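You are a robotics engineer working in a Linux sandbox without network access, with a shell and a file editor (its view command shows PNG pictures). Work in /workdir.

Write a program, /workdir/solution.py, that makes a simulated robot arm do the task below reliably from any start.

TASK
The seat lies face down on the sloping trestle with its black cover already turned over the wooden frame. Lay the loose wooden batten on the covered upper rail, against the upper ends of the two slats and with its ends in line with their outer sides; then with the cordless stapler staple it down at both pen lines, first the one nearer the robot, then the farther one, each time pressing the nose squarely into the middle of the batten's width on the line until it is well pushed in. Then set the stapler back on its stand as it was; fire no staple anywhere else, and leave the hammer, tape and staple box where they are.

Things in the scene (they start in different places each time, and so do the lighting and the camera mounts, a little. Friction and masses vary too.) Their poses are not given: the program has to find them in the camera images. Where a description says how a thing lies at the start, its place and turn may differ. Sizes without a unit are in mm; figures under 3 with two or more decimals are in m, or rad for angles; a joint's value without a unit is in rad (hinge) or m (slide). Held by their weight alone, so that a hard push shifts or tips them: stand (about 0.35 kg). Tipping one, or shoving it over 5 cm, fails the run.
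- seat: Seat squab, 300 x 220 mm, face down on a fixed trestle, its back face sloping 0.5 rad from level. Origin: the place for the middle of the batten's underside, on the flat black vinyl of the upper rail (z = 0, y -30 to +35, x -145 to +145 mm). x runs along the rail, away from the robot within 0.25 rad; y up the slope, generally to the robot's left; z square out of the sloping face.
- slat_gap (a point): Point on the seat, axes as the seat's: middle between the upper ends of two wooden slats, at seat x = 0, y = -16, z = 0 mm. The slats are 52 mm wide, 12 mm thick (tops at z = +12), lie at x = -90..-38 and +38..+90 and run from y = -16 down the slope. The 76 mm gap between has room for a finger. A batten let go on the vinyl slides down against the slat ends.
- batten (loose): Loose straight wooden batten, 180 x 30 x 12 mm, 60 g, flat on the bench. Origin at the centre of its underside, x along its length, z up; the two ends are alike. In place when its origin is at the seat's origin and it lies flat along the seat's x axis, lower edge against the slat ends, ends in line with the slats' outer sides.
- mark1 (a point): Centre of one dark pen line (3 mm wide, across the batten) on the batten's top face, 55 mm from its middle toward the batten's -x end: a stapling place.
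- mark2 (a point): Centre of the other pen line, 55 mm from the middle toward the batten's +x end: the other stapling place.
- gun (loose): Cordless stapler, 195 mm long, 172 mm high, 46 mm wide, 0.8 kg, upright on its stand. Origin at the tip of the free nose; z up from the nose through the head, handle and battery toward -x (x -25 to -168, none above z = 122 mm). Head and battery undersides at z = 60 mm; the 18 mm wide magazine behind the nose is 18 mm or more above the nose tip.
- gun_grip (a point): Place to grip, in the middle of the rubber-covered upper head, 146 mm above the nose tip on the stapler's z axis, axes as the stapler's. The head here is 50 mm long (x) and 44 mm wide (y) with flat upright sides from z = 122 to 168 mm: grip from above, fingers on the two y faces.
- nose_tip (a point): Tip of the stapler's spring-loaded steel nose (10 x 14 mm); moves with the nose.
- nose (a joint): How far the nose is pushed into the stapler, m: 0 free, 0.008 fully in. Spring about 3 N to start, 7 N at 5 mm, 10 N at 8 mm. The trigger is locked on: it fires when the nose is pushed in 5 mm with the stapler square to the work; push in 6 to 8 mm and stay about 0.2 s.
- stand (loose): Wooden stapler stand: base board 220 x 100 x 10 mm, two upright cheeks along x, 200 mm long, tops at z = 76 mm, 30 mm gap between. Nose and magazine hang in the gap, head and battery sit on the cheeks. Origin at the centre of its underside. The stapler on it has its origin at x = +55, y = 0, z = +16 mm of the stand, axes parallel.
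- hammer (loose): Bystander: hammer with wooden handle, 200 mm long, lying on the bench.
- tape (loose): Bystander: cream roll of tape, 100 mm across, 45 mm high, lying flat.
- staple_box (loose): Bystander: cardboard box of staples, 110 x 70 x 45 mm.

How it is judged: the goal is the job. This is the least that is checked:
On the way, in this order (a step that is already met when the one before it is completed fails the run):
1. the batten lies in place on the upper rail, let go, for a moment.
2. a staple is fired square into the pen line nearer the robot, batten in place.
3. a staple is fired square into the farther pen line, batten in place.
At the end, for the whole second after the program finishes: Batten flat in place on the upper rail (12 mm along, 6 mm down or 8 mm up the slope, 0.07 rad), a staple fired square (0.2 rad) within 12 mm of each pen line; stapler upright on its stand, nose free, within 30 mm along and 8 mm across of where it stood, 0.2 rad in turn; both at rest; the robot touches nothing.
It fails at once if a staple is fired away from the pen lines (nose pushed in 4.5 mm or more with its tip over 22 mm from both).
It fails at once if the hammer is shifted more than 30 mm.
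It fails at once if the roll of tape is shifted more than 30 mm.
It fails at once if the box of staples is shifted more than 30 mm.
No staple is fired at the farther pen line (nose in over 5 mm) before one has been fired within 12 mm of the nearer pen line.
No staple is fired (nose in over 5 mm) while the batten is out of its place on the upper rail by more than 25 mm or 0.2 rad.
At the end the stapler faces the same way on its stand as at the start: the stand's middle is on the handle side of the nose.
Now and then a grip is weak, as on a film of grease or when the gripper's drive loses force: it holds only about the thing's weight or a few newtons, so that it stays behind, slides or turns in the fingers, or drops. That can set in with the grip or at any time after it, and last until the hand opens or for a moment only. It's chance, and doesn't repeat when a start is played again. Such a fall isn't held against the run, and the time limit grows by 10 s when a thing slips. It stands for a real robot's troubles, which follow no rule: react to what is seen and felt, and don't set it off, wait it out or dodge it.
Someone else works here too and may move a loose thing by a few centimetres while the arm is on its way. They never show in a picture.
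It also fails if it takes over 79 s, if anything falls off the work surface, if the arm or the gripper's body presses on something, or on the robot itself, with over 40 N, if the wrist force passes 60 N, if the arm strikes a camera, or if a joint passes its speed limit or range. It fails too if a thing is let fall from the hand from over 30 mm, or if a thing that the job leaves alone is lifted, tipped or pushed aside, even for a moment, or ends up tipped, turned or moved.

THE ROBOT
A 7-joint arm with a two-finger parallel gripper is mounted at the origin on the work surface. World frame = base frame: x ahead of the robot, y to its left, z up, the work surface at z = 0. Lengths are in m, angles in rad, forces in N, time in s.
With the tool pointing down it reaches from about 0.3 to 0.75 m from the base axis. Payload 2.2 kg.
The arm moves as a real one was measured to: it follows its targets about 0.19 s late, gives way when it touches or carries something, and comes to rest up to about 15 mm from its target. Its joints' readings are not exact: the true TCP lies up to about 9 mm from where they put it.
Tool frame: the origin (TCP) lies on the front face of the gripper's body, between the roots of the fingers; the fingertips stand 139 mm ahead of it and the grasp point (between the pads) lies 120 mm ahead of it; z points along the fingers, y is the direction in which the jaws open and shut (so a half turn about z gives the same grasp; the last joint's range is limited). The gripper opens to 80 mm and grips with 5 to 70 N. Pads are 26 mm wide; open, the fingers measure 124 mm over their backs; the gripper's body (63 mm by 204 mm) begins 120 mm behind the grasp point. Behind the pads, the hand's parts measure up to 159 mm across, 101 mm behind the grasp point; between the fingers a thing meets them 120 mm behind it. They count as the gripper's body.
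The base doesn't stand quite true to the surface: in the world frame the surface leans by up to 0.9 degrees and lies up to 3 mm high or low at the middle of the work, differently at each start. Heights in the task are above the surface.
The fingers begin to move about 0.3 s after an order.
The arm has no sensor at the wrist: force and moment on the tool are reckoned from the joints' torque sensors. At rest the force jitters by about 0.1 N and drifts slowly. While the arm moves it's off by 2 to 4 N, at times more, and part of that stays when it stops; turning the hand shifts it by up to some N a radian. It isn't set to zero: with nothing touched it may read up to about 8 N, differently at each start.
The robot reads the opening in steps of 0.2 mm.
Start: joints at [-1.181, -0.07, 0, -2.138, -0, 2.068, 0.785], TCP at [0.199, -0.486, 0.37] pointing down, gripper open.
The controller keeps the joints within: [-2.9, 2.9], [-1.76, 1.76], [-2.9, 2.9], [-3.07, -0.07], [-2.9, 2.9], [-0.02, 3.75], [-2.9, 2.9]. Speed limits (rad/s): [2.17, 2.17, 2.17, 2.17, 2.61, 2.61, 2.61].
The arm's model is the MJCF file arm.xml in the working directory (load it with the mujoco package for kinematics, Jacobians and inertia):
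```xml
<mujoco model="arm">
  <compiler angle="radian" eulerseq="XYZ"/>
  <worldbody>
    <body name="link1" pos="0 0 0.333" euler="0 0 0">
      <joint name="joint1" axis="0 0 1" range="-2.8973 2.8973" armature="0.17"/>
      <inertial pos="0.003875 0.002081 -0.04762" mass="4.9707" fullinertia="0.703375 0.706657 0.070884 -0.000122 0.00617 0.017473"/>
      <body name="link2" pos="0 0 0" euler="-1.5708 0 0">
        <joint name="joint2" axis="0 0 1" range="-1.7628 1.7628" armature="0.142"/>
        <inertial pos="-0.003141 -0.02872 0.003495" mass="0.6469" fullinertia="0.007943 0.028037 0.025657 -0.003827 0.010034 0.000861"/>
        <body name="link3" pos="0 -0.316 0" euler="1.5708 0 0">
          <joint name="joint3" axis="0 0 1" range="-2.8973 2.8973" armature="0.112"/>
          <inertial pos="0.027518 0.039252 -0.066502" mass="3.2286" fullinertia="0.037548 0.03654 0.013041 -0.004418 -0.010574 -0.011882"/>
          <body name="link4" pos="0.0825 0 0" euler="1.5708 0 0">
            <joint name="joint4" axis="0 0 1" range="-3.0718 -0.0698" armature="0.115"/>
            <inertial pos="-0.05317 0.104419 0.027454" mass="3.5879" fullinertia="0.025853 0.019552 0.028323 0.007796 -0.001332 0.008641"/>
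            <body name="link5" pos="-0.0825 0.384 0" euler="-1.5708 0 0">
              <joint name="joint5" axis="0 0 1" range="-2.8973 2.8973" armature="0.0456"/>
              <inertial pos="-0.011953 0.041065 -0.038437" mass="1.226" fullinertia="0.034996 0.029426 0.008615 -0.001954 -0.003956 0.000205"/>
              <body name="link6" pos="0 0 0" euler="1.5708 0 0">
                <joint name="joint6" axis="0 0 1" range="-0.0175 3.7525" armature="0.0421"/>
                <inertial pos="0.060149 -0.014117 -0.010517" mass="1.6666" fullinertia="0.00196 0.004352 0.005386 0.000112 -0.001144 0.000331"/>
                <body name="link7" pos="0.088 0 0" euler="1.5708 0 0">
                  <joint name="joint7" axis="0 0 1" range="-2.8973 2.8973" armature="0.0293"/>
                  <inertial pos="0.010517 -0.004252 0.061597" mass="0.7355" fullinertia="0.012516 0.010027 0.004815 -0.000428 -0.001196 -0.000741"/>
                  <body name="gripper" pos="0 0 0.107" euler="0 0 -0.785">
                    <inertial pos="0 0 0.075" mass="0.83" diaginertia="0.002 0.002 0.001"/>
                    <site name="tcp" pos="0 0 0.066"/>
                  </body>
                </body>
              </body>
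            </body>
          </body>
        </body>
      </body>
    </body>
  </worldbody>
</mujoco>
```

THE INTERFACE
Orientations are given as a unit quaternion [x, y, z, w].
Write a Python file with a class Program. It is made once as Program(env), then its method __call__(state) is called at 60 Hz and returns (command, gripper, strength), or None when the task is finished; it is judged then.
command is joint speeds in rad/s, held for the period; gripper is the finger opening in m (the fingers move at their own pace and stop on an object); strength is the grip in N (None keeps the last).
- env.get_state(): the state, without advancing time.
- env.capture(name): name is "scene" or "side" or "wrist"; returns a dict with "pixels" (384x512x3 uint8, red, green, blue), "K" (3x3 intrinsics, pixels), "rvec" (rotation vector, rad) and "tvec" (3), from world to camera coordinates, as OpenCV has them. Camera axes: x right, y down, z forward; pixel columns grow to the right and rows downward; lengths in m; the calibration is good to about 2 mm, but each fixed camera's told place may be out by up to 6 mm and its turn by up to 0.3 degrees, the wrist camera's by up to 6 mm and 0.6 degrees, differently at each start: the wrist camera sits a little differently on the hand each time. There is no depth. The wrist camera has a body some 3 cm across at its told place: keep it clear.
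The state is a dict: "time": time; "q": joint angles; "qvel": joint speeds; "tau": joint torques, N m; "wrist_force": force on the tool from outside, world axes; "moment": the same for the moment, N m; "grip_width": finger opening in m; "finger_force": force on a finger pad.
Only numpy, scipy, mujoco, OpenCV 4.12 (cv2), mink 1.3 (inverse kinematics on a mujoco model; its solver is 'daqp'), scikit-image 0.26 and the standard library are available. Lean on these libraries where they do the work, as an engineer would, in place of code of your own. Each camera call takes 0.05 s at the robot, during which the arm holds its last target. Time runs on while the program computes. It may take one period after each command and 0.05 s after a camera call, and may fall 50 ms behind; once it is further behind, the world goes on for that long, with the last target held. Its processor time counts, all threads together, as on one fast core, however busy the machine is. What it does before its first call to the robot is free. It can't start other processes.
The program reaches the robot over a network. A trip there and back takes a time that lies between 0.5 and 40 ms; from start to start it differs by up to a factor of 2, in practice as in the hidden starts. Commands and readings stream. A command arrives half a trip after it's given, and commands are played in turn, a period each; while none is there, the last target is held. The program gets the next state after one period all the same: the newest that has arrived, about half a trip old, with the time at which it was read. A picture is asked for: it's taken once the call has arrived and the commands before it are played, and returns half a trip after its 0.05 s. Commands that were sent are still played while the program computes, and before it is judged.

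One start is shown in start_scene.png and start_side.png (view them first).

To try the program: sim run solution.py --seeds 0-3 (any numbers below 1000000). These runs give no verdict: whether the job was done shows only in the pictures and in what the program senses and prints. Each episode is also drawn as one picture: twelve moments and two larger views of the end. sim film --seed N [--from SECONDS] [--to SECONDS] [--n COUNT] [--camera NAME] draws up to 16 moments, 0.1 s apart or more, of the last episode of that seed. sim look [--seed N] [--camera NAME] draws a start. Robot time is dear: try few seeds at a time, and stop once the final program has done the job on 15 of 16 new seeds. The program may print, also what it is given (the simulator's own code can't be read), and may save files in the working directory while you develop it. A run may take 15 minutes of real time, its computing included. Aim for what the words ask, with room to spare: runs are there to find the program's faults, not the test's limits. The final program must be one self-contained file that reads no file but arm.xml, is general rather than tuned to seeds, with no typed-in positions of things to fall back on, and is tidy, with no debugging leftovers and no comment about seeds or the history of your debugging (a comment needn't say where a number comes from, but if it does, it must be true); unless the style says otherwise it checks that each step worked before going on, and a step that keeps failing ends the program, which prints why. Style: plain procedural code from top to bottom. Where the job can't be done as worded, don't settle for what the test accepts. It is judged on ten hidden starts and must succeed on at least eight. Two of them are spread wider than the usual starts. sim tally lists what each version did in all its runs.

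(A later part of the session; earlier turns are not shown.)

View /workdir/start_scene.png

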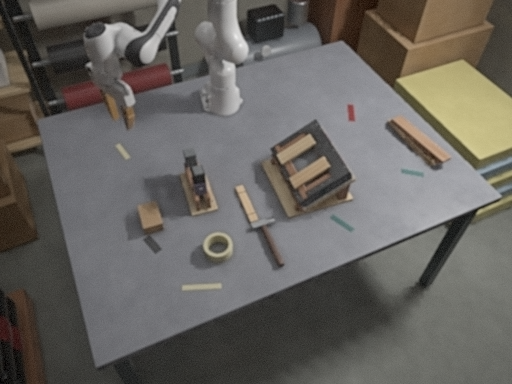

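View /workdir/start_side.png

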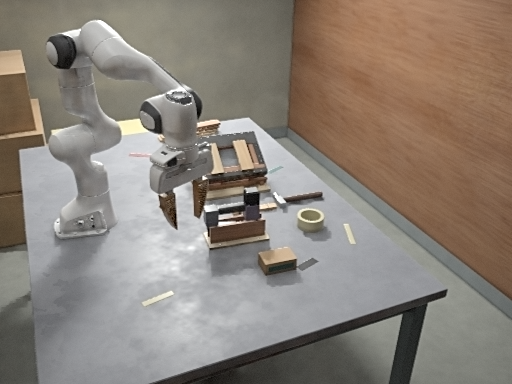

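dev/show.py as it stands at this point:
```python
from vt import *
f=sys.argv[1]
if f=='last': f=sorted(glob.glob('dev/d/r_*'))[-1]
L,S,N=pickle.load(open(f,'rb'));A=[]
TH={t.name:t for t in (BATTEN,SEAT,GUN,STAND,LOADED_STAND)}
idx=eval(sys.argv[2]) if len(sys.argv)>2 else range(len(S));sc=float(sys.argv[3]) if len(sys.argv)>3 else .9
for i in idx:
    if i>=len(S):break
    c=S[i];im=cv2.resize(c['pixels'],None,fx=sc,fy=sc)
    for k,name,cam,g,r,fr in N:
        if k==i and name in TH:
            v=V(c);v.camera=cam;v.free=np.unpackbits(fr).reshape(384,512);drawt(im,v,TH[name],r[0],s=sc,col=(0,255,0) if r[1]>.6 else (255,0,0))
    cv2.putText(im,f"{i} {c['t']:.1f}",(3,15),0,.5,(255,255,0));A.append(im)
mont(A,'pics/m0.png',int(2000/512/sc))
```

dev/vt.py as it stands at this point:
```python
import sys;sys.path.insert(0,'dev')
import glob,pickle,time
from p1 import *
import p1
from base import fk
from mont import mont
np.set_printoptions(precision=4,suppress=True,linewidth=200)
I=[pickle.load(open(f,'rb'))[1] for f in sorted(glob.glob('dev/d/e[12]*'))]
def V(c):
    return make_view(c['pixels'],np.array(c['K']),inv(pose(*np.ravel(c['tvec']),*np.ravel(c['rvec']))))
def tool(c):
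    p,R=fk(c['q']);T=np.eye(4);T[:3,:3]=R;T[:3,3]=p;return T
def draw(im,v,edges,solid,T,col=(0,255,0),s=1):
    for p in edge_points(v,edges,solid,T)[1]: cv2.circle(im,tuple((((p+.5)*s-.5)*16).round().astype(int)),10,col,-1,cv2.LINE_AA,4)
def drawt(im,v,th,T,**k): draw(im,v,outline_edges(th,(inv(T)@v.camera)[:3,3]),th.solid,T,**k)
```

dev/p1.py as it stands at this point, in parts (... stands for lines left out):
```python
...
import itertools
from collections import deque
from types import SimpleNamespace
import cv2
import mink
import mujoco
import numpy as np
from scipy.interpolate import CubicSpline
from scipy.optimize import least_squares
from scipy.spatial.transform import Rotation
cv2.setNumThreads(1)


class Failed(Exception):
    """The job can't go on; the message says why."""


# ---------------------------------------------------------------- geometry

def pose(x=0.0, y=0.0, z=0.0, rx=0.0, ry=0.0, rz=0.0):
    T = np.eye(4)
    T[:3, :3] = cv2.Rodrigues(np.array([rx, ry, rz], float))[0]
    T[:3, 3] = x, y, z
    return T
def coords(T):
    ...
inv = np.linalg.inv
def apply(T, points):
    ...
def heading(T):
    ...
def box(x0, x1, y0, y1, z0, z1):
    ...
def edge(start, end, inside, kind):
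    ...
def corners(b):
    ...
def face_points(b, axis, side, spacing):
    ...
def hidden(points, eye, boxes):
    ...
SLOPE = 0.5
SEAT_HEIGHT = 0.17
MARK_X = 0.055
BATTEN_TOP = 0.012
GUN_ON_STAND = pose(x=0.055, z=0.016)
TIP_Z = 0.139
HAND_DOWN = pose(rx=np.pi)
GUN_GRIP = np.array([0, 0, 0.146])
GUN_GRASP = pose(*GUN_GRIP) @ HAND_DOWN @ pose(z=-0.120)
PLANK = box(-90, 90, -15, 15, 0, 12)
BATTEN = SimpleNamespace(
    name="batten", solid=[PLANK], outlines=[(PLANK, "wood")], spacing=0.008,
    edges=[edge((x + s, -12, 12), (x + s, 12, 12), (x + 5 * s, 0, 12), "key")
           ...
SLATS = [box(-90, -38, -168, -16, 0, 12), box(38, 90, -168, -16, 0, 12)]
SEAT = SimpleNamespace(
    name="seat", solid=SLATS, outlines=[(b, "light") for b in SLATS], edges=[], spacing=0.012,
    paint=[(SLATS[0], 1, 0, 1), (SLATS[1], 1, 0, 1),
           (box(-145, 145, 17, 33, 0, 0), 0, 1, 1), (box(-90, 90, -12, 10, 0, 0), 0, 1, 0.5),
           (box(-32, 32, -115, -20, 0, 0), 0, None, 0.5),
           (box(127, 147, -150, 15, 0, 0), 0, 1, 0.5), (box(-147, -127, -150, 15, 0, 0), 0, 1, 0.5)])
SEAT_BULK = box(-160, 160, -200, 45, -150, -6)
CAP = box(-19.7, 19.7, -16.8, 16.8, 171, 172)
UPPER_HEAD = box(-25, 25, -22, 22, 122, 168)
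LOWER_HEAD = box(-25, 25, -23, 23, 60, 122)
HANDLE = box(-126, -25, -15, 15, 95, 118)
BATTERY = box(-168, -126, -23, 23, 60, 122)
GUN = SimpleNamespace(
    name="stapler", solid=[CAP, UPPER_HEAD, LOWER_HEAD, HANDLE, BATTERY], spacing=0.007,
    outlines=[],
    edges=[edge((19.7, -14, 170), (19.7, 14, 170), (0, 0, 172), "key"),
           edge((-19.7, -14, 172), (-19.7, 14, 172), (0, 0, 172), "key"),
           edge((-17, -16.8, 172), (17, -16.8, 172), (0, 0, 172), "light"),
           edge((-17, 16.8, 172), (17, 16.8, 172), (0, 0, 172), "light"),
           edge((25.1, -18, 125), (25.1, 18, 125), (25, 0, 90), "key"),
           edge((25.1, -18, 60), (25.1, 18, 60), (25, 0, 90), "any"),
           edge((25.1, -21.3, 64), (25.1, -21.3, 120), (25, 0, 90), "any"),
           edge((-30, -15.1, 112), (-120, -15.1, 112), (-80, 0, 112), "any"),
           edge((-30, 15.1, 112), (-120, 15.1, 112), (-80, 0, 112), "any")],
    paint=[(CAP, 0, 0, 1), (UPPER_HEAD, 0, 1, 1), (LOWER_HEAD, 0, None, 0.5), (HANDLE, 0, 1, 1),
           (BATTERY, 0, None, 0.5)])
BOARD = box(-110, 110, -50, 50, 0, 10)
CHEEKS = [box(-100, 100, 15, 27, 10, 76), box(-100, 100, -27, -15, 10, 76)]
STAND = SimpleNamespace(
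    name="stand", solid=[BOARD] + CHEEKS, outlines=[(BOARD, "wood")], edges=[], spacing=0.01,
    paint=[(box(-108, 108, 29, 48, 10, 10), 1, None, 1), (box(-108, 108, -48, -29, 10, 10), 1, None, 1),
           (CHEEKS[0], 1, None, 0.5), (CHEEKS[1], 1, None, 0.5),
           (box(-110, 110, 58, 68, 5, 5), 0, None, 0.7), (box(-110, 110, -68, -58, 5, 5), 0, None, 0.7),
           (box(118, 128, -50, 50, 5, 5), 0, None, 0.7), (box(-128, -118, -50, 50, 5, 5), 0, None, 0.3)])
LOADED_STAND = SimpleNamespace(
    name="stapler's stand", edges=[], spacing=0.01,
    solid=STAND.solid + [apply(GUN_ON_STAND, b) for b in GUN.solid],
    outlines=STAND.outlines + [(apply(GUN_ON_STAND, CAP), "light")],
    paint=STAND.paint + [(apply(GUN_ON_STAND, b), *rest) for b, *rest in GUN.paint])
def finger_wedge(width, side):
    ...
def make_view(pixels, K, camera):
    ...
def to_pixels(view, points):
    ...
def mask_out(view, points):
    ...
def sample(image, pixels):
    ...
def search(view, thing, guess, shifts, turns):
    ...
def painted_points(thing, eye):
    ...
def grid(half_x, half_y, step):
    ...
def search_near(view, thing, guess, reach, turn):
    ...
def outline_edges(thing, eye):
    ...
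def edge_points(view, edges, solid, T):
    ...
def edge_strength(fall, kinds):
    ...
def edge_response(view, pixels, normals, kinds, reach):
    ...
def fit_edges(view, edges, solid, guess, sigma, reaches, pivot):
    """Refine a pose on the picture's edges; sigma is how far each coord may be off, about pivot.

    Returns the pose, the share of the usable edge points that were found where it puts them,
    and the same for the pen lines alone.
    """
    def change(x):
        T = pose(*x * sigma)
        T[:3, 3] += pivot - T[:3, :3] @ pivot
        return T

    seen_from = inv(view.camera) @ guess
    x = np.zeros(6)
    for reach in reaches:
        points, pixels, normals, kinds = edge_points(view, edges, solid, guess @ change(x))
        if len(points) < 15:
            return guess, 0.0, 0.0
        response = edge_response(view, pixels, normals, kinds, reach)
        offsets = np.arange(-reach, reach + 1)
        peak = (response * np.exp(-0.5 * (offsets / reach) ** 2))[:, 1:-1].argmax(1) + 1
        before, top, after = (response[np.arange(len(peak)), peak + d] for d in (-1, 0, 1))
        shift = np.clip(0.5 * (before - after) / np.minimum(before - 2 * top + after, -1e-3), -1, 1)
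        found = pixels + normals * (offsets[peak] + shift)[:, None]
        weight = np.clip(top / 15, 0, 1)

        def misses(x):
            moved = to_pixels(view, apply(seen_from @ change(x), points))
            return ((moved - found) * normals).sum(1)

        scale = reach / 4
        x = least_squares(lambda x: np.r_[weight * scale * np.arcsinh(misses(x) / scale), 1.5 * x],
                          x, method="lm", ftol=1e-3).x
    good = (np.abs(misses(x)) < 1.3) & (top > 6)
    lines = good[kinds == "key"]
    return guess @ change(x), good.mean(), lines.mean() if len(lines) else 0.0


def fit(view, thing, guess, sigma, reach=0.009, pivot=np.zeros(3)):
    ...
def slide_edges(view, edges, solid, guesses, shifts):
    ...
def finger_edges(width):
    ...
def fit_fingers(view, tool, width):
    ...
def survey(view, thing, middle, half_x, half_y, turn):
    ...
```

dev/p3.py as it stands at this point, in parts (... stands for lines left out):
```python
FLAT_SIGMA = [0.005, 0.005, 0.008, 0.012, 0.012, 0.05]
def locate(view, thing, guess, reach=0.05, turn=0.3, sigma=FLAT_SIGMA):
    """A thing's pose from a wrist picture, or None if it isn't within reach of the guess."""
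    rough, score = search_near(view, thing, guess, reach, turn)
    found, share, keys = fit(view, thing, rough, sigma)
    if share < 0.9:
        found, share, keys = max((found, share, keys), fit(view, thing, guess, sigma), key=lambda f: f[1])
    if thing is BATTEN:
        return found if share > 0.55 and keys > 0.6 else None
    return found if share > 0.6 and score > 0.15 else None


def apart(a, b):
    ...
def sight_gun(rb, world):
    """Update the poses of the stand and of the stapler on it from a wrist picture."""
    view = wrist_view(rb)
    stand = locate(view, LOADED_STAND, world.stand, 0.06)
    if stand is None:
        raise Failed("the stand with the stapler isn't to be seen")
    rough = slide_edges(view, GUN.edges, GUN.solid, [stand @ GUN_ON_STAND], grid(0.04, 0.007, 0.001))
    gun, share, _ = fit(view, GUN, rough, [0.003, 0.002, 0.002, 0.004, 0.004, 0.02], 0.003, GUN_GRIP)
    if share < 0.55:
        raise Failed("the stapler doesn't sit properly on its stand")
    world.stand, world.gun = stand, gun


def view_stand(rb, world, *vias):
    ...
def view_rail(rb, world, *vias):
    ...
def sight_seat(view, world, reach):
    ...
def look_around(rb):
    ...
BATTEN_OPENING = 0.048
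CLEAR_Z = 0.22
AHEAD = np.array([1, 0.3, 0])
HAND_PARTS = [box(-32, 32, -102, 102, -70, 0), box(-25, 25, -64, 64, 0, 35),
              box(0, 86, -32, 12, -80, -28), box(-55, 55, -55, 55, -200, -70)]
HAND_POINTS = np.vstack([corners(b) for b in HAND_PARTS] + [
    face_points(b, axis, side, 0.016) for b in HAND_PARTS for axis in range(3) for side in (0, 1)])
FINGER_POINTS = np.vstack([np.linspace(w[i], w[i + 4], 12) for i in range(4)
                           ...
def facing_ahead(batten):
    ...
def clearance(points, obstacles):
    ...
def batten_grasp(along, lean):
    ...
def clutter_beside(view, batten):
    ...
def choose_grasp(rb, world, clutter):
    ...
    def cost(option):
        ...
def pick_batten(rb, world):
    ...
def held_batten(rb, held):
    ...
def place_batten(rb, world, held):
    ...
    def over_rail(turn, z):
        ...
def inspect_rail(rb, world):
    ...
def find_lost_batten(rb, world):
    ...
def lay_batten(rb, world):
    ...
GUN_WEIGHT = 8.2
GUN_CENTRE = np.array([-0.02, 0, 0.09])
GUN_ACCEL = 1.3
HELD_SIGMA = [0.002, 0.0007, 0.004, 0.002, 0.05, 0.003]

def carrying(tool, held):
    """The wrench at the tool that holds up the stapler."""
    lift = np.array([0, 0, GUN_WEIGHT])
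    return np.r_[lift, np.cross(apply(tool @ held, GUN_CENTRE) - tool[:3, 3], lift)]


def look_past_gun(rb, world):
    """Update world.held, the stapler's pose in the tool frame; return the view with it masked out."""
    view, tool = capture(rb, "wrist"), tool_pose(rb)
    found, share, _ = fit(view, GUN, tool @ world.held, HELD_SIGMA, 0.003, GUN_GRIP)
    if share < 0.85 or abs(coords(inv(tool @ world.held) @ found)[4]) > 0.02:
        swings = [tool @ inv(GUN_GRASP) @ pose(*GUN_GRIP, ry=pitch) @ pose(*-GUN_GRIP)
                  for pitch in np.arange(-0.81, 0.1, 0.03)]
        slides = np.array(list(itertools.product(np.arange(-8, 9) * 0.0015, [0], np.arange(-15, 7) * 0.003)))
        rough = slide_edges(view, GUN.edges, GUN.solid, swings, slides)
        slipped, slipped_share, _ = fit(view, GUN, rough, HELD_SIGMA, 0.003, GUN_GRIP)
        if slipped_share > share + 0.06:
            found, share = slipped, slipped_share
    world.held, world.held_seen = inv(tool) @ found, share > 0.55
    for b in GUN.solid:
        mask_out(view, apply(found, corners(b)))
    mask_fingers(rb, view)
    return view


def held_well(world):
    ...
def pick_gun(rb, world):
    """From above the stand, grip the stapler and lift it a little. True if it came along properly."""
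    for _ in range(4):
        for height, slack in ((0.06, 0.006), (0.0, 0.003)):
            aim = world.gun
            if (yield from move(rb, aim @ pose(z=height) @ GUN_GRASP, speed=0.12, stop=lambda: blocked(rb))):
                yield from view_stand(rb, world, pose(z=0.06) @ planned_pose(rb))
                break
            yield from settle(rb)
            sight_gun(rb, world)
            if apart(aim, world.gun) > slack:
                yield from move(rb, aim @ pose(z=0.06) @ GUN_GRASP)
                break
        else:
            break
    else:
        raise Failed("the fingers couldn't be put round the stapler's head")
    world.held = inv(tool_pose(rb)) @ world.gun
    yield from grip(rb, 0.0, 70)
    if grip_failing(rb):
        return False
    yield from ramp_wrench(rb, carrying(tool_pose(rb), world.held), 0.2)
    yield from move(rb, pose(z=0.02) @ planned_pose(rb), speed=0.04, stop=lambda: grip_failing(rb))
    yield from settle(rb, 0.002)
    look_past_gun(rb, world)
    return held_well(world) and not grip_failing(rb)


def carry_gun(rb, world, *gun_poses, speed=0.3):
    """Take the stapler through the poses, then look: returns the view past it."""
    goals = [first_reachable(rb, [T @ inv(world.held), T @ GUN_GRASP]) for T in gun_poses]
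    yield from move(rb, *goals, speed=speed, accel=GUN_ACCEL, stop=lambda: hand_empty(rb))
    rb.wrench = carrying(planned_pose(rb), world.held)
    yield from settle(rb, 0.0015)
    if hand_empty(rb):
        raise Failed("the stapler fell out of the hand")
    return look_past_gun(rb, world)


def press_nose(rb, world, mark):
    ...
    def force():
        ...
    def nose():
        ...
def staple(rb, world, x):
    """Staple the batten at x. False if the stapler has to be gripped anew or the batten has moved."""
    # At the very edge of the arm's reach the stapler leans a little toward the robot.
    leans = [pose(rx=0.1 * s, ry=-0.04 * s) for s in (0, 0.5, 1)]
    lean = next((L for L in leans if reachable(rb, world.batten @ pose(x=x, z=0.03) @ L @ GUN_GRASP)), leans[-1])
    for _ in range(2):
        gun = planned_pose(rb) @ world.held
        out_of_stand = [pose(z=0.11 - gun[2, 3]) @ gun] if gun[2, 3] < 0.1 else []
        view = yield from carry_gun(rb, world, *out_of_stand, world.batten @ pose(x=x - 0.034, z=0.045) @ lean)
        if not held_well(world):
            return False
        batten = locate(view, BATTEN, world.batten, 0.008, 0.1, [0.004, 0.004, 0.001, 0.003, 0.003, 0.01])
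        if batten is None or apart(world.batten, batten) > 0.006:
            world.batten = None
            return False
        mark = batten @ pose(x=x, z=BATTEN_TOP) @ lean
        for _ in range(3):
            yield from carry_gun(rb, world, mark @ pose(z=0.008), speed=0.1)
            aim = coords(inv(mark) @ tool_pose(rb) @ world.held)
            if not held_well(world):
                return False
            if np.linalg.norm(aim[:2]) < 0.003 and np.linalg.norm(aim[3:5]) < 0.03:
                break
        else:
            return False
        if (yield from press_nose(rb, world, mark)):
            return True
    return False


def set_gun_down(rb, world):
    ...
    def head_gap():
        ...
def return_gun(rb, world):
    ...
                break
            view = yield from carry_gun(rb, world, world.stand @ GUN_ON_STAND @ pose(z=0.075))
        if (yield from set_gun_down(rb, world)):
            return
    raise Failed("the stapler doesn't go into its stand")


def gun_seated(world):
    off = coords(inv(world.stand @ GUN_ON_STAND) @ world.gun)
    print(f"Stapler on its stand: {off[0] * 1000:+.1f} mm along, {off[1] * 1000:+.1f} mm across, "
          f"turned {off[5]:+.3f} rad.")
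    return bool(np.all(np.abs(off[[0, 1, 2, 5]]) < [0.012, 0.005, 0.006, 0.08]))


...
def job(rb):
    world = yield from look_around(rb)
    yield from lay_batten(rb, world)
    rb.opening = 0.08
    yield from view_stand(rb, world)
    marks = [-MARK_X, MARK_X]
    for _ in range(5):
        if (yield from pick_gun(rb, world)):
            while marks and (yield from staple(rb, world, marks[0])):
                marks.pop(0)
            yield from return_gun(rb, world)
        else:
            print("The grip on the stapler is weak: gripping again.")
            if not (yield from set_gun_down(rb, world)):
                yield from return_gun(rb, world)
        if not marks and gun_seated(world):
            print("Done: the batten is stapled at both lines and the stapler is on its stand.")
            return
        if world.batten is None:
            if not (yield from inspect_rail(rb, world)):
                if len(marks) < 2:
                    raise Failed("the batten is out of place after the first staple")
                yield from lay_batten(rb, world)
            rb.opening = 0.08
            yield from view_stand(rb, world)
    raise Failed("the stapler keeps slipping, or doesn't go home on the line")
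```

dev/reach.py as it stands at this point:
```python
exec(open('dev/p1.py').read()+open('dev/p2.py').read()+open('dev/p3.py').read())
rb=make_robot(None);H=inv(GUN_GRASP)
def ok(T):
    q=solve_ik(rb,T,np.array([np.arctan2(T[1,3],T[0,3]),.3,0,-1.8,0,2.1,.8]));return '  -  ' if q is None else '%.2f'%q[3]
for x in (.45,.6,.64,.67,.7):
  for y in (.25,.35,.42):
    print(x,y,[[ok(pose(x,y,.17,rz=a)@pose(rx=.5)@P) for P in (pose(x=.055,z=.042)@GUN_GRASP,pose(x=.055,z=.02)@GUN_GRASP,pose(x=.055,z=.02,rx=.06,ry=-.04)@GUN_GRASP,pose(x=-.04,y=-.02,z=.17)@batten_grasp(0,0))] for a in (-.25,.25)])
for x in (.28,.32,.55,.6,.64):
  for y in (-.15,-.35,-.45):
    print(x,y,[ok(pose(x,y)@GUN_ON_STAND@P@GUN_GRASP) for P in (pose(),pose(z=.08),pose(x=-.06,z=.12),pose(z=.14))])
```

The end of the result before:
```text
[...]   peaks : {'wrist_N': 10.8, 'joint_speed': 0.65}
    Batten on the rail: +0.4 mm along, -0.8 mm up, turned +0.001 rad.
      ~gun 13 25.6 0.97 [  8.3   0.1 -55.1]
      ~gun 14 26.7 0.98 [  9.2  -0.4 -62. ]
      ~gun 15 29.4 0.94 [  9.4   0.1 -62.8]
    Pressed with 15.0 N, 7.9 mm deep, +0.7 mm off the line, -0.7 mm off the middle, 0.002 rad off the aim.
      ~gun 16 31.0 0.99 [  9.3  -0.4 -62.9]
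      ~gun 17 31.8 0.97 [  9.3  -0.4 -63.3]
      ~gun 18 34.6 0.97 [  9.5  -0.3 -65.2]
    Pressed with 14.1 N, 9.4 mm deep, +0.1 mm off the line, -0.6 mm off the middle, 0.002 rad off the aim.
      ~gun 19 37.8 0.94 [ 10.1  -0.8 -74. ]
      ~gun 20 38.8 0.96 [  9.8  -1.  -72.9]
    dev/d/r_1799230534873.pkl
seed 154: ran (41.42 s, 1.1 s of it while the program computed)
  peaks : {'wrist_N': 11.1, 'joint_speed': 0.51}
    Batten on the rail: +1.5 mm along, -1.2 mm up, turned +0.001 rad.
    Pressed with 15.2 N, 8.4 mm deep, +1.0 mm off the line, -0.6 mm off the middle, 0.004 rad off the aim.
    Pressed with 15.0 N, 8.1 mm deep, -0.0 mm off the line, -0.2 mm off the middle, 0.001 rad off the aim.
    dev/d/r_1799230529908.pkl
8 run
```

```bash
cd /workdir; cat > dev/inj.py <<'E'
_P2=Program
class Program(_P2):
    t0=None;done=False
    def __call__(s,st):
        r=super().__call__(st)
        if r is None: return r
        if s.t0 is None and st['finger_force']>WHICH-1 and r[2]==WHICH: s.t0=st['time']
        if s.t0 is not None and not s.done:
            if st['time']>s.t0+AT+.3: s.done=True
            elif st['time']>s.t0+AT: return r[0],(.034 if WHICH==40 else .048),r[2]
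        return r
E
cat > dev/inj.sh <<'E'
cd /workdir; (cat dev/p1.py dev/p2.py dev/p3.py dev/prog.py dev/dbg.py; echo "WHICH=$2;AT=$3"; cat dev/inj.py) > dev/runi.py; sim run dev/runi.py --seeds $1 | grep -v printed | sed 's/(forces smoothed.*limit)//'
E
sh dev/inj.sh 20,21 40 1.0;  sh dev/inj.sh 22,23 40 2.3; sh dev/inj.sh 24 70 2.6;  sh dev/inj.sh 25 70 4.0
```

```text
seed 20: ran (52.28 s, 1.29 s of it while the program computed)
  peaks : {'wrist_N': 9.97, 'joint_speed': 0.61}; upsets: ['batten was moved 26 mm at 5.2 s']
    WEAK at 10.27 0.028431
    The batten slipped in the fingers.
    Batten on the rail: -0.4 mm along, -0.6 mm up, turned +0.001 rad.
    Pressed with 14.4 N, 9.8 mm deep, +0.5 mm off the line, +0.3 mm off the middle, 0.002 rad off the aim.
    Pressed with 14.4 N, 10.0 mm deep, +0.2 mm off the line, -0.1 mm off the middle, 0.001 rad off the aim.
    Stapler on its stand: +0.1 mm along, -0.2 mm across, turned -0.004 rad.
    Done: the batten is stapled at both lines and the stapler is on its stand.
    dev/d/r_1799230635488.pkl
seed 21: ran (58.73 s, 1.39 s of it while the program computed)
  peaks : {'wrist_N': 10.23, 'joint_speed': 0.65}
    WEAK at 10.0 0.028188
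    The batten slipped in the fingers.
    Batten on the rail: +0.6 mm along, -0.9 mm up, turned +0.000 rad.
    WEAK at 28.72 0.042282
    The grip on the stapler is weak: gripping again.
      ~gun 22 40.1 0.94 [  5.3  -1.8 -36.7]
      ~gun 23 40.6 0.95 [  5.1  -1.9 -35.9]
      ~gun 24 43.5 0.94 [  5.6  -2.2 -40.8]
    Pressed with 14.7 N, 10.5 mm deep, +0.1 mm off the line, -0.5 mm off the middle, 0.004 rad off the aim.
      ~gun 25 45.0 0.96 [  5.5  -3.  -43.2]
      ~gun 26 45.9 0.99 [  5.4  -2.9 -42.5]
      ~gun 27 48.8 0.97 [  5.2  -2.9 -41.7]
    Pressed with 15.0 N, 10.5 mm deep, -0.7 mm off the line, -0.5 mm off the middle, 0.002 rad off the aim.
      ~gun 28 52.1 0.95 [  5.2  -2.1 -37.5]
      ~gun 29 53.0 0.95 [  5.4  -2.6 -40.9]
    Stapler on its stand: +0.0 mm along, +0.2 mm across, turned -0.006 rad.
    Done: the batten is stapled at both lines and the stapler is on its stand.
    dev/d/r_1799230645844.pkl
seed 20 drawn, picture: /workdir/pics/film_44_20.png
seed 21 drawn, picture: /workdir/pics/film_44_21.png
2 run
seed 22: ran (60.63 s, 1.47 s of it while the program computed)
  peaks : {'wrist_N': 21.43, 'joint_speed': 0.65}
    WEAK at 10.68 0.028431
      ~locate 8 batten True 0.56
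    Batten on the rail: +0.4 mm along, -30.9 mm up, turned -0.001 rad.
      ~locate 9 batten False 0.5
    The batten wasn't gripped.
    Batten on the rail: +0.9 mm along, -1.1 mm up, turned -0.000 rad.
      ~gun 19 32.4 0.93 [ -2.1 -20.1   6.7]
    The grip on the stapler is weak: gripping again.
      ~gun 24 42.0 0.92 [ 2.   3.2 -7. ]
      ~gun 25 42.9 0.93 [ 2.2  3.2 -8.2]
      ~gun 26 45.7 0.92 [  3.    3.5 -13.2]
    Pressed with 14.8 N, 7.2 mm deep, +0.4 mm off the line, -0.4 mm off the middle, 0.004 rad off the aim.
      ~gun 27 47.2 0.98 [ 2.5  3.8 -9.6]
      ~gun 29 50.8 0.94 [  2.6   3.2 -11.7]
    Pressed with 14.8 N, 6.4 mm deep, +0.2 mm off the line, -0.4 mm off the middle, 0.001 rad off the aim.
    Stapler on its stand: -0.2 mm along, +0.2 mm across, turned -0.013 rad.
    Done: the batten is stapled at both lines and the stapler is on its stand.
    dev/d/r_1799230732829.pkl
seed 23: ran (55.73 s, 1.82 s of it while the program computed)
  peaks : {'wrist_N': 11.79, 'joint_speed': 0.62}; upsets: ['batten was moved 27 mm at 5.6 s']
    WEAK at 12.03 0.028188
      ~locate 8 batten False 0.41
    Batten on the rail: -0.1 mm along, -0.8 mm up, turned -0.002 rad.
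    Pressed with 14.3 N, 9.0 mm deep, +0.2 mm off the line, +0.0 mm off the middle, 0.000 rad off the aim.
    Pressed with 14.3 N, 7.3 mm deep, +0.3 mm off the line, +0.3 mm off the middle, 0.001 rad off the aim.
    Stapler on its stand: -0.0 mm along, -0.7 mm across, turned +0.025 rad.
    Done: the batten is stapled at both lines and the stapler is on its stand.
    dev/d/r_1799230708576.pkl
seed 22 drawn, picture: /workdir/pics/film_46_22.png
seed 23 drawn, picture: /workdir/pics/film_46_23.png
2 run
seed 24: ran (24.73 s, 0.68 s of it while the program computed)
  peaks : {'wrist_N': 10.9, 'joint_speed': 0.58}; upsets: ['batten was moved 35 mm at 4.9 s']
      ~grasp -0.035 -0.0 False 248
    Batten on the rail: +1.3 mm along, -1.3 mm up, turned +0.001 rad.
      ~gun 12 20.7 0.99 [ 0.1 -6.7 -9.4]
    WEAK at 22.54 0.042282
    Stopped at 23.4 s: the stapler fell out of the hand
    dev/d/r_1799230763874.pkl
seed 24 drawn, picture: /workdir/pics/film_47_24.png
1 run
seed 25: ran (48.33 s, 0.78 s of it while the program computed)
  peaks : {'wrist_N': 10.79, 'joint_speed': 0.65}
    Batten on the rail: +1.3 mm along, -0.6 mm up, turned +0.002 rad.
      ~gun 12 19.9 0.98 [  15.6   -1.8 -106.2]
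    The grip on the stapler is weak: gripping again.
    Pressed with 14.7 N, 10.0 mm deep, +0.3 mm off the line, +0.0 mm off the middle, 0.002 rad off the aim.
    Pressed with 15.4 N, 10.0 mm deep, +0.0 mm off the line, -1.0 mm off the middle, 0.002 rad off the aim.
    Stapler on its stand: -0.2 mm along, +0.2 mm across, turned -0.002 rad.
    Done: the batten is stapled at both lines and the stapler is on its stand.
    dev/d/r_1799230821524.pkl
seed 25 drawn, picture: /workdir/pics/film_48_25.png
1 run
```

```bash
cd /workdir; python dev/show.py dev/d/r_1799230732829.pkl "range(7,19)"; sim film --seed 24 --from 22.2 --to 24.7 --n 9 --camera side
```

View /workdir/pics/m0.png

View /workdir/pics/film_47_24.png

```text
picture: /workdir/pics/part_0_24.png
```

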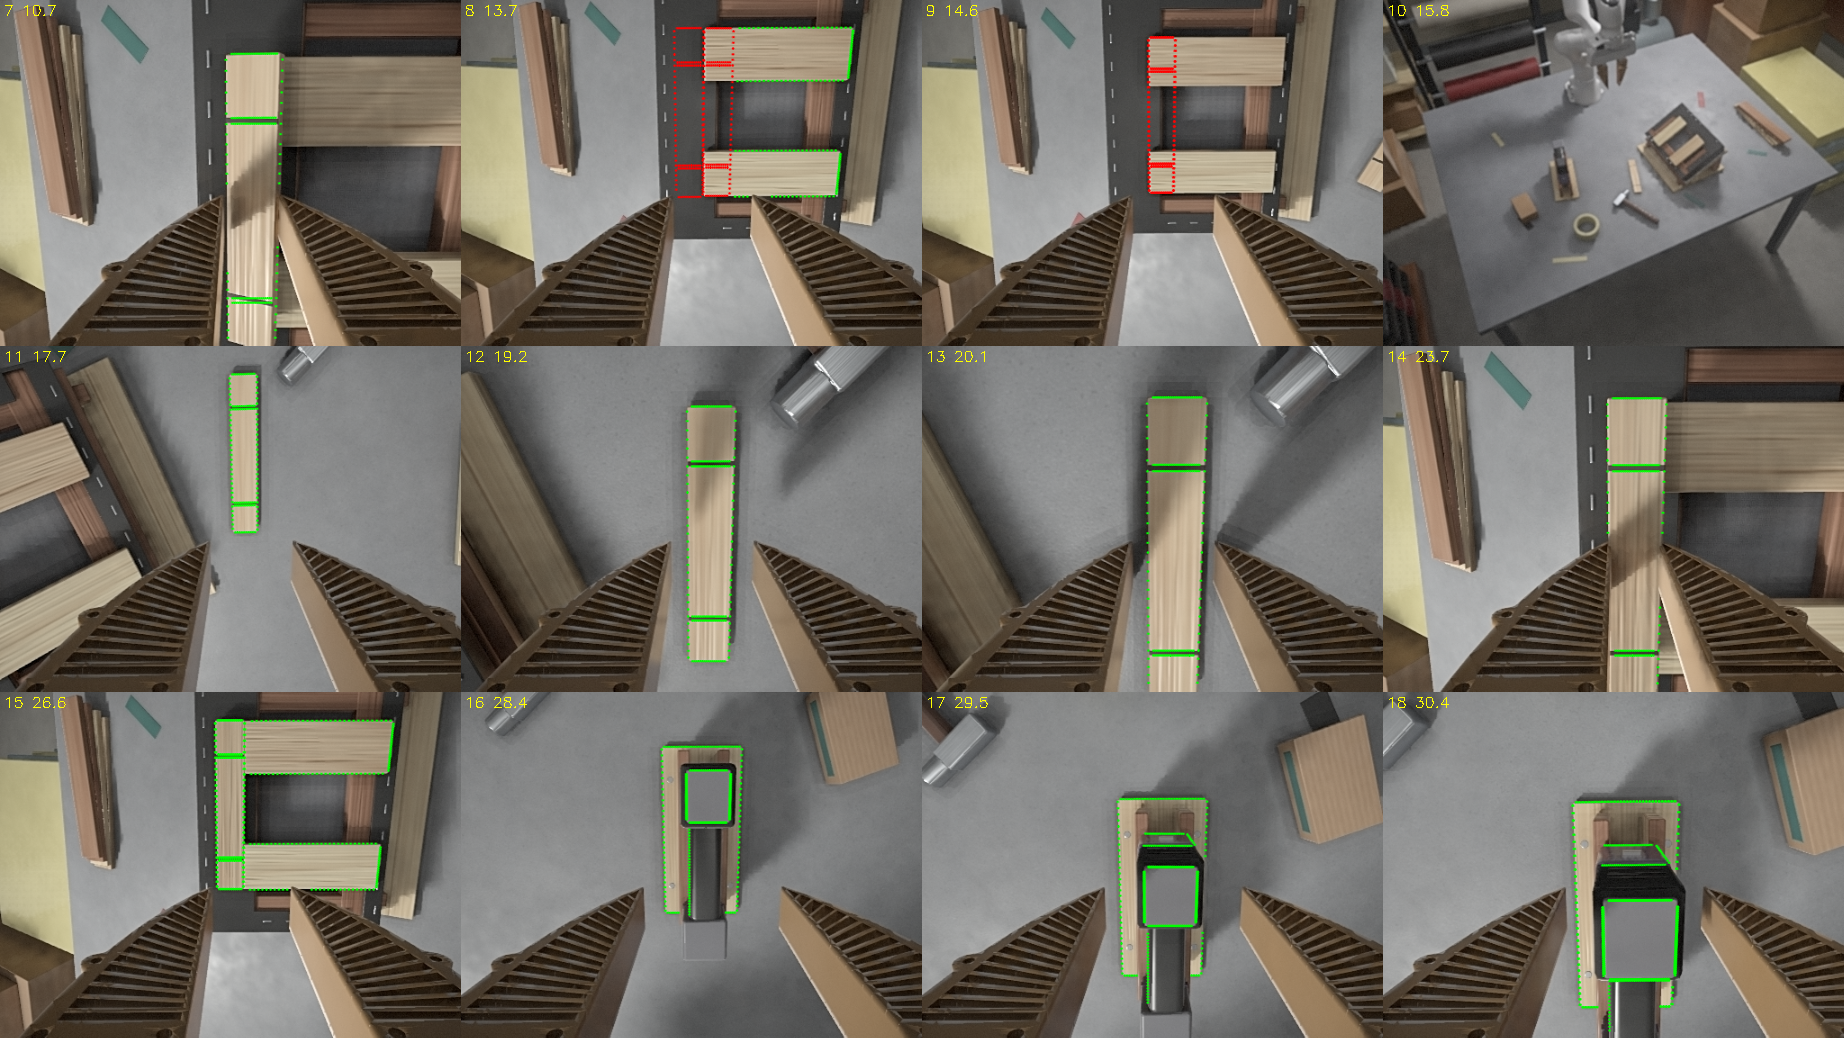

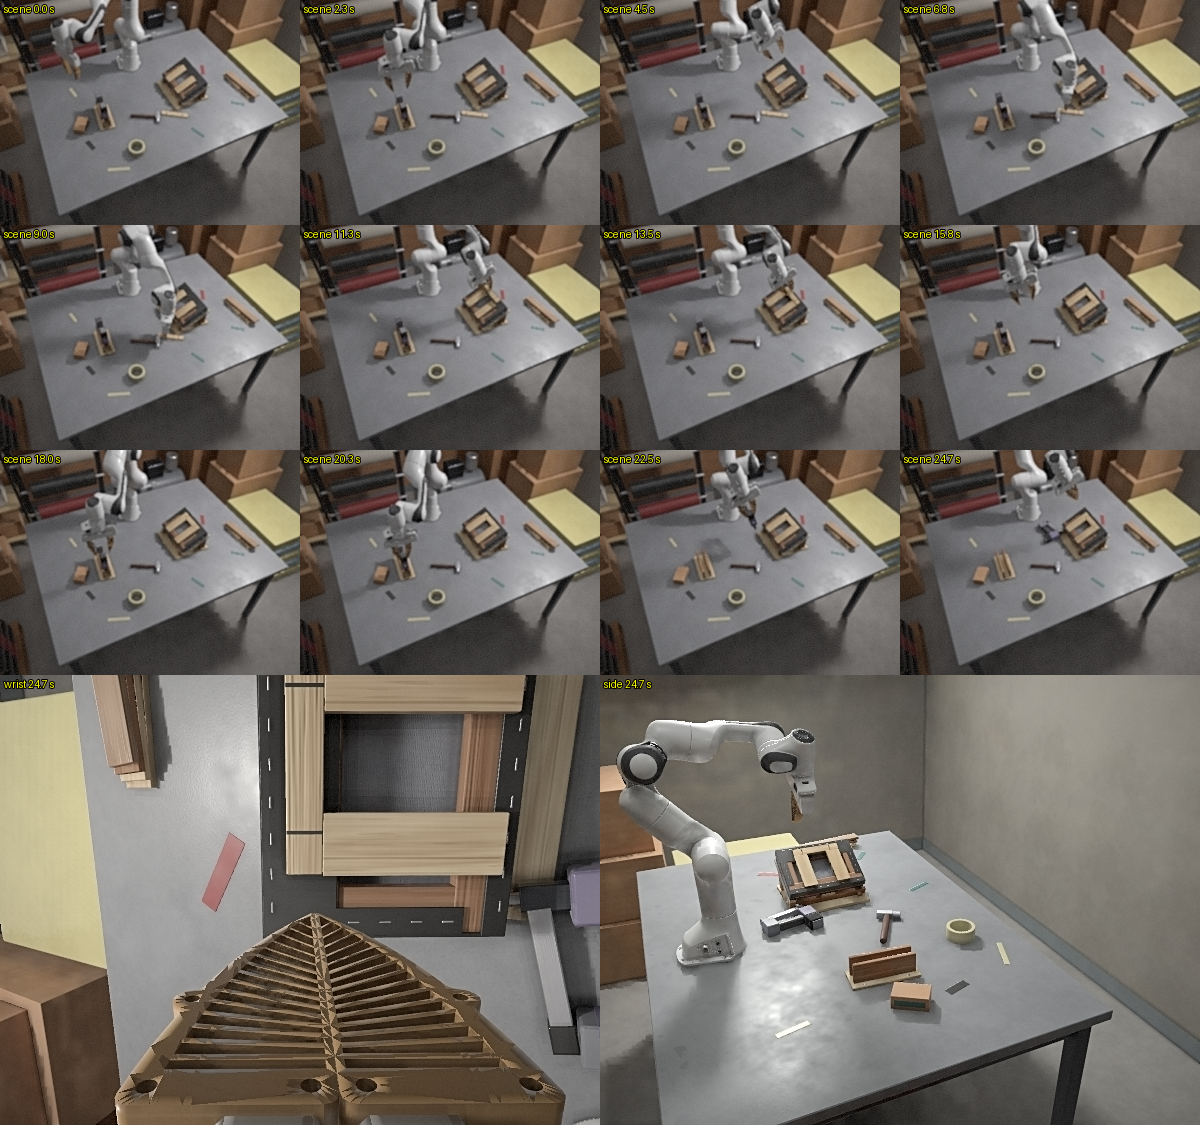

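```bash
cd /workdir; python - <<'E'
def rep(s,a,b):
    assert a in s,a
    return s.replace(a,b)
s=open('dev/p1.py').read()
s=rep(s,'''# ---------------------------------------------------------------- geometry''','''class Dropped(Exception):
    """The stapler has left the hand."""


# ---------------------------------------------------------------- geometry''')
s=rep(s,'''    lines = good[kinds == "key"]''','''    keys = (good & (top > 14))[kinds == "key"]''').replace("lines.mean() if len(lines)","keys.mean() if len(keys)")
s=rep(s,"and the same for the pen lines alone.","and the same for the key edges alone, which must show clearly.")
open('dev/p1.py','w').write(s)
s=open('dev/p3.py').read()
s=rep(s,"share > 0.55 and keys > 0.6","share > 0.55 and keys > 0.75")
s=rep(s,'''        raise Failed("the stapler fell out of the hand")''','''        raise Dropped''')
s=rep(s,'''    yield from ramp_wrench(rb, carrying(tool_pose(rb), world.held), 0.2)
''','''    look_past_gun(rb, world)
    gripped = world.held
    yield from ramp_wrench(rb, carrying(tool_pose(rb), world.held), 0.2)
''')
s=rep(s,'''    return held_well(world) and not grip_failing(rb)
''','''    _, _, slid, _, swung, _ = np.abs(coords(inv(gripped) @ world.held))
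    return slid < 0.0025 and swung < 0.018 and held_well(world) and not grip_failing(rb)
''')
i=s.index("        if (yield from pick_gun(rb, world)):");j=s.index("        if not marks and gun_seated")
s=s[:i]+'''        try:
            yield from use_gun(rb, world, marks)
        except Dropped:
            print("The stapler fell out of the hand: looking for it on its stand.")
            rb.wrench, rb.opening = np.zeros(6), 0.08
            yield from view_stand(rb, world, raised(rb, CLEAR_Z + 0.04))
'''+s[j:]
s=rep(s,"def gun_seated",'''def use_gun(rb, world, marks):
    """Take the stapler, staple the marks in turn (striking them off) while it can be done, put it back."""
    if (yield from pick_gun(rb, world)):
        while marks and (yield from staple(rb, world, marks[0])):
            marks.pop(0)
        yield from return_gun(rb, world)
    else:
        print("The grip on the stapler is weak: gripping again.")
        if not (yield from set_gun_down(rb, world)):
            yield from return_gun(rb, world)


def gun_seated''')
s=rep(s,'''"the stapler doesn't sit properly on its stand"''','''"the stapler doesn't sit upright on its stand"''')
open('dev/p3.py','w').write(s)
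E
cat > dev/kin.py <<'E'
import sys,io,contextlib
from multiprocessing import Pool
src=''.join(open(f'dev/{n}.py').read() for n in('p1','p2','p3'))
exec(src)
def trial(seed):
    G={};exec(src,G);r=np.random.default_rng(seed);u=r.uniform
    while 1:
        seat=pose(u(.44,.67),u(.16,.42),.17,rz=u(-.25,.25))@pose(rx=.5);stand=pose(u(.32,.61),u(-.46,-.17),rz=u(-.4,.3));bat=pose(u(.38,.68),u(-.27,.08),rz=u(-1.6,1.6))
        foot=pose(*seat[:2,3],rz=heading(seat));bp=apply(bat,face_points(PLANK,2,0,.004));base=box(-165,165,-195,40,0,15)
        if clearance(bp,[(stand,[BOARD]),(foot,[base])])>.015 and clearance(apply(stand,face_points(BOARD,2,0,.01)),[(foot,[base])])>.02: break
    rb=G['make_robot'](None);W=SimpleNamespace(bat=bat,hb=None,hg=False,w=.08,n=0);tp=lambda:G['tool_pose'](rb)
    def locate(view,th,guess,*a,**k):
        if th.name=='batten': return W.bat if W.bat[:3,0]@guess[:3,0]>0 else W.bat@pose(rz=np.pi)
        return seat if th.name=='seat' else stand
    def sg(rb,w): w.stand=stand;w.gun=stand@GUN_ON_STAND
    def lp(rb,w): w.held=inv(GUN_GRASP);w.held_seen=True
    def cal(rb): yield from ()
    G.update(locate=locate,sight_gun=sg,look_past_gun=lp,calibrate_wrist=cal,capture=lambda *a:None,wrist_view=lambda *a:None,mask_out=lambda *a:None,held_batten=lambda rb,h:h,clutter_beside=lambda *a:np.zeros((0,3)),survey=lambda v,th,*a:(locate(v,th,np.eye(4)),1))
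    G['felt']=lambda rb:-rb.wrench[:3]*1.
    q=np.array([-1.181,-.07,0,-2.138,0,2.068,.785]);J=G['job'](rb);mins=dict(hand=9,load=9,v=0,q4=-9);out='ok';when={}
    try:
      with contextlib.redirect_stdout(io.StringIO()):
        while 1:
            G['read'](rb,dict(time=W.n/60,q=q-READING_OFFSET,qvel=np.zeros(7),wrist_force=np.zeros(3),grip_width=W.w,finger_force=rb.strength))
            c=next(J,None)
            if c is None:break
            W.n+=1;mins['v']=max(mins['v'],(abs(rb.plan[-1]-q)*60/np.array([2.17]*4+[2.61]*3)).max());q=rb.plan[-1].copy();T=tp();mins['q4']=max(mins['q4'],q[3])
            if c[1]==0:
                if c[2]==40: W.w=.027;W.hb=inv(T)@W.bat if W.hb is None else W.hb
                else: W.w=.042;W.hg=True
            else:
                W.w=c[1];W.hg=False
                if W.hb is not None: W.hb=None;W.bat=seat
            if W.n%4==0:
                obs=[(seat,SLATS+[SEAT_BULK]),(stand,STAND.solid if W.hg else LOADED_STAND.solid)]
                hp=apply(T,HAND_POINTS);d=clearance(hp,obs)
                if d<mins['hand']: mins['hand']=d;when['hand']=W.n/60
                P=None
                if W.hb is not None and .03<(T@W.hb)[2,3] and np.linalg.norm((T@W.hb)[:3,3]-seat[:3,3])>.05: P=apply(T@W.hb,face_points(PLANK,2,0,.01))
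                g=T@inv(GUN_GRASP)
                if W.hg and abs((inv(stand)@g)[1,3])>.004 and np.linalg.norm(g[:3,3]-seat[:3,3])>.11: P=apply(g,np.r_[face_points(box(-160,0,-9,9,18,20),2,0,.01),[[0,0,0]]])
                if P is not None:
                    d=clearance(P,obs)
                    if d<mins['load']: mins['load']=d;when['load']=W.n/60
    except G['Failed'] as e: out=str(e)
    return seed,out,round(W.n/60,1),{k:round(float(v),3) for k,v in mins.items()},{k:round(v,1) for k,v in when.items()},[(round(float(T[0,3]),2),round(float(T[1,3]),2),round(float(heading(T)),2)) for T in(seat,stand,bat)]
R=Pool(4).map(trial,range(240))
for r in R:
    m=r[3]
    if r[1]!='ok' or m['hand']<.012 or m['load']<.01 or m['v']>.8 or r[2]>48: print(r)
print(sum(r[1]=='ok' for r in R),np.mean([r[2] for r in R]))
E
time python dev/kin.py
```

```text
(24, "the arm can't reach [ 0.648 -0.442  0.342]", 21.0, {'hand': 0.082, 'load': 0.047, 'v': 0.414, 'q4': -0.964}, {'hand': 11.2, 'load': 14.6}, [(0.63, 0.35, -0.05), (0.59, -0.45, 0.16), (0.56, -0.26, -0.54)])
(43, 'ok', 33.2, {'hand': 0.006, 'load': 0.036, 'v': 0.482, 'q4': -1.45}, {'hand': 6.2, 'load': 16.9}, [(0.59, 0.17, -0.24), (0.56, -0.29, -0.24), (0.61, -0.18, -0.26)])
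(53, 'ok', 53.6, {'hand': 0.059, 'load': 0.037, 'v': 0.641, 'q4': -0.561}, {'hand': 23.8, 'load': 27.1}, [(0.44, 0.35, -0.08), (0.59, -0.43, 0.07), (0.63, -0.03, 1.59)])
(73, "the arm can't reach [ 0.657 -0.417  0.376]", 21.0, {'hand': 0.059, 'load': 0.049, 'v': 0.636, 'q4': -0.726}, {'hand': 19.4, 'load': 12.3}, [(0.55, 0.24, -0.12), (0.61, -0.4, -0.38), (0.64, -0.21, 1.1)])
(106, "the arm can't reach [ 0.657 -0.427  0.376]", 24.2, {'hand': 0.059, 'load': 0.04, 'v': 0.554, 'q4': -0.558}, {'hand': 22.6, 'load': 13.5}, [(0.45, 0.33, -0.22), (0.6, -0.42, -0.19), (0.4, -0.02, -0.32)])
(115, "the arm can't reach [ 0.61  -0.477  0.376]", 20.3, {'hand': 0.059, 'load': 0.05, 'v': 0.494, 'q4': -0.785}, {'hand': 18.7, 'load': 11.5}, [(0.6, 0.32, 0.02), (0.56, -0.46, -0.32), (0.57, -0.13, -0.9)])
(126, "the arm can't reach [ 0.656 -0.442  0.342]", 22.9, {'hand': 0.087, 'load': 0.043, 'v': 0.584, 'q4': -1.049}, {'hand': 12.0, 'load': 14.8}, [(0.44, 0.4, -0.22), (0.6, -0.42, -0.33), (0.63, 0.06, 0.1)])
(135, "the arm can't reach [ 0.659 -0.41   0.376]", 18.6, {'hand': 0.059, 'load': 0.047, 'v': 0.644, 'q4': -0.755}, {'hand': 17.1, 'load': 10.7}, [(0.57, 0.23, 0.2), (0.61, -0.4, -0.27), (0.65, -0.09, 1.19)])
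(196, "the arm can't reach [ 0.639 -0.449  0.376]", 21.7, {'hand': 0.059, 'load': 0.046, 'v': 0.647, 'q4': -0.642}, {'hand': 20.1, 'load': 13.6}, [(0.64, 0.27, 0.11), (0.59, -0.43, -0.39), (0.4, -0.14, -1.29)])
233 36.26916666666667

real	1m27.620s
user	5m44.197s
sys	0m0.408s
```

```bash
cd /workdir; python - <<'E'
def rep(s,a,b):
    assert a in s,a
    return s.replace(a,b)
s=open('dev/p3.py').read()
s=rep(s,"[pose(z=0.11 - gun[2, 3]) @ gun] if gun[2, 3] < 0.1 else []","[world.stand @ GUN_ON_STAND @ pose(x=-0.025, z=0.085)] if gun[2, 3] < 0.1 else []")
open('dev/p3.py','w').write(s)
E
cat dev/p1.py dev/p2.py dev/p3.py dev/prog.py dev/dbg.py - > dev/run.py <<'E'
_lp2=look_past_gun
def look_past_gun(rb,world):
    v=_lp2(rb,world)
    if rb.pressing is not None: capture(rb,'side');capture(rb,'scene')
    return v
E
sim run dev/run.py --seeds 26,27 | grep -v drawn; python - <<'E'
import sys;sys.path.insert(0,'dev')
from vt import *
A=[]
for f in sorted(glob.glob('dev/d/r_*'))[-2:]:
    L,S,N=pickle.load(open(f,'rb'));B=[n[4][0] for n in N if n[1]=='seat'][-1]
    for c in S[2:]:
        if c['name']=='wrist':continue
        u=to_pixels(V(c),apply(inv(V(c).camera),B[:3,3])).astype(int);A.append(c['pixels'][u[1]-45:u[1]+25,u[0]-45:u[0]+45])
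mont(A[0::2]+A[1::2],'pics/m0.png',4,5.5)
E
```

View /workdir/pics/m0.png

```text
seed 26: ran (43.45 s, 0.89 s of it while the program computed)
  peaks (forces smoothed over 0.04 s; joint_speed as a share of its limit): {'wrist_N': 10.2, 'joint_speed': 0.64}
  printed:
    Batten on the rail: +1.1 mm along, -0.6 mm up, turned +0.002 rad.
    Pressed with 14.0 N, 9.5 mm deep, +0.5 mm off the line, -0.8 mm off the middle, 0.008 rad off the aim.
    Pressed with 14.6 N, 8.3 mm deep, -0.2 mm off the line, -0.6 mm off the middle, 0.001 rad off the aim.
      ~gun 24 36.1 0.98 [  4.   -0.4 -27.4]
      ~gun 25 37.1 0.96 [  17.2   -0.2 -115.9]
      ~gun 26 37.7 0.97 [  17.8   -0.6 -122.4]
    Stapler on its stand: -0.0 mm along, +0.1 mm across, turned -0.005 rad.
    Done: the batten is stapled at both lines and the stapler is on its stand.
    dev/d/r_1799231359049.pkl
seed 27: ran (44.43 s, 1.09 s of it while the program computed)
  peaks (forces smoothed over 0.04 s; joint_speed as a share of its limit): {'wrist_N': 10.48, 'joint_speed': 0.62}; upsets: ['batten was moved 32 mm at 5.5 s']
  printed:
    Batten on the rail: +1.2 mm along, -1.3 mm up, turned +0.002 rad.
    Pressed with 14.7 N, 10.6 mm deep, +0.8 mm off the line, -0.9 mm off the middle, 0.004 rad off the aim.
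    Pressed with 15.0 N, 7.1 mm deep, +0.4 mm off the line, -0.8 mm off the middle, 0.003 rad off the aim.
    Stapler on its stand: -0.0 mm along, +0.6 mm across, turned -0.017 rad.
    Done: the batten is stapled at both lines and the stapler is on its stand.
    dev/d/r_1799231356263.pkl
2 run
```

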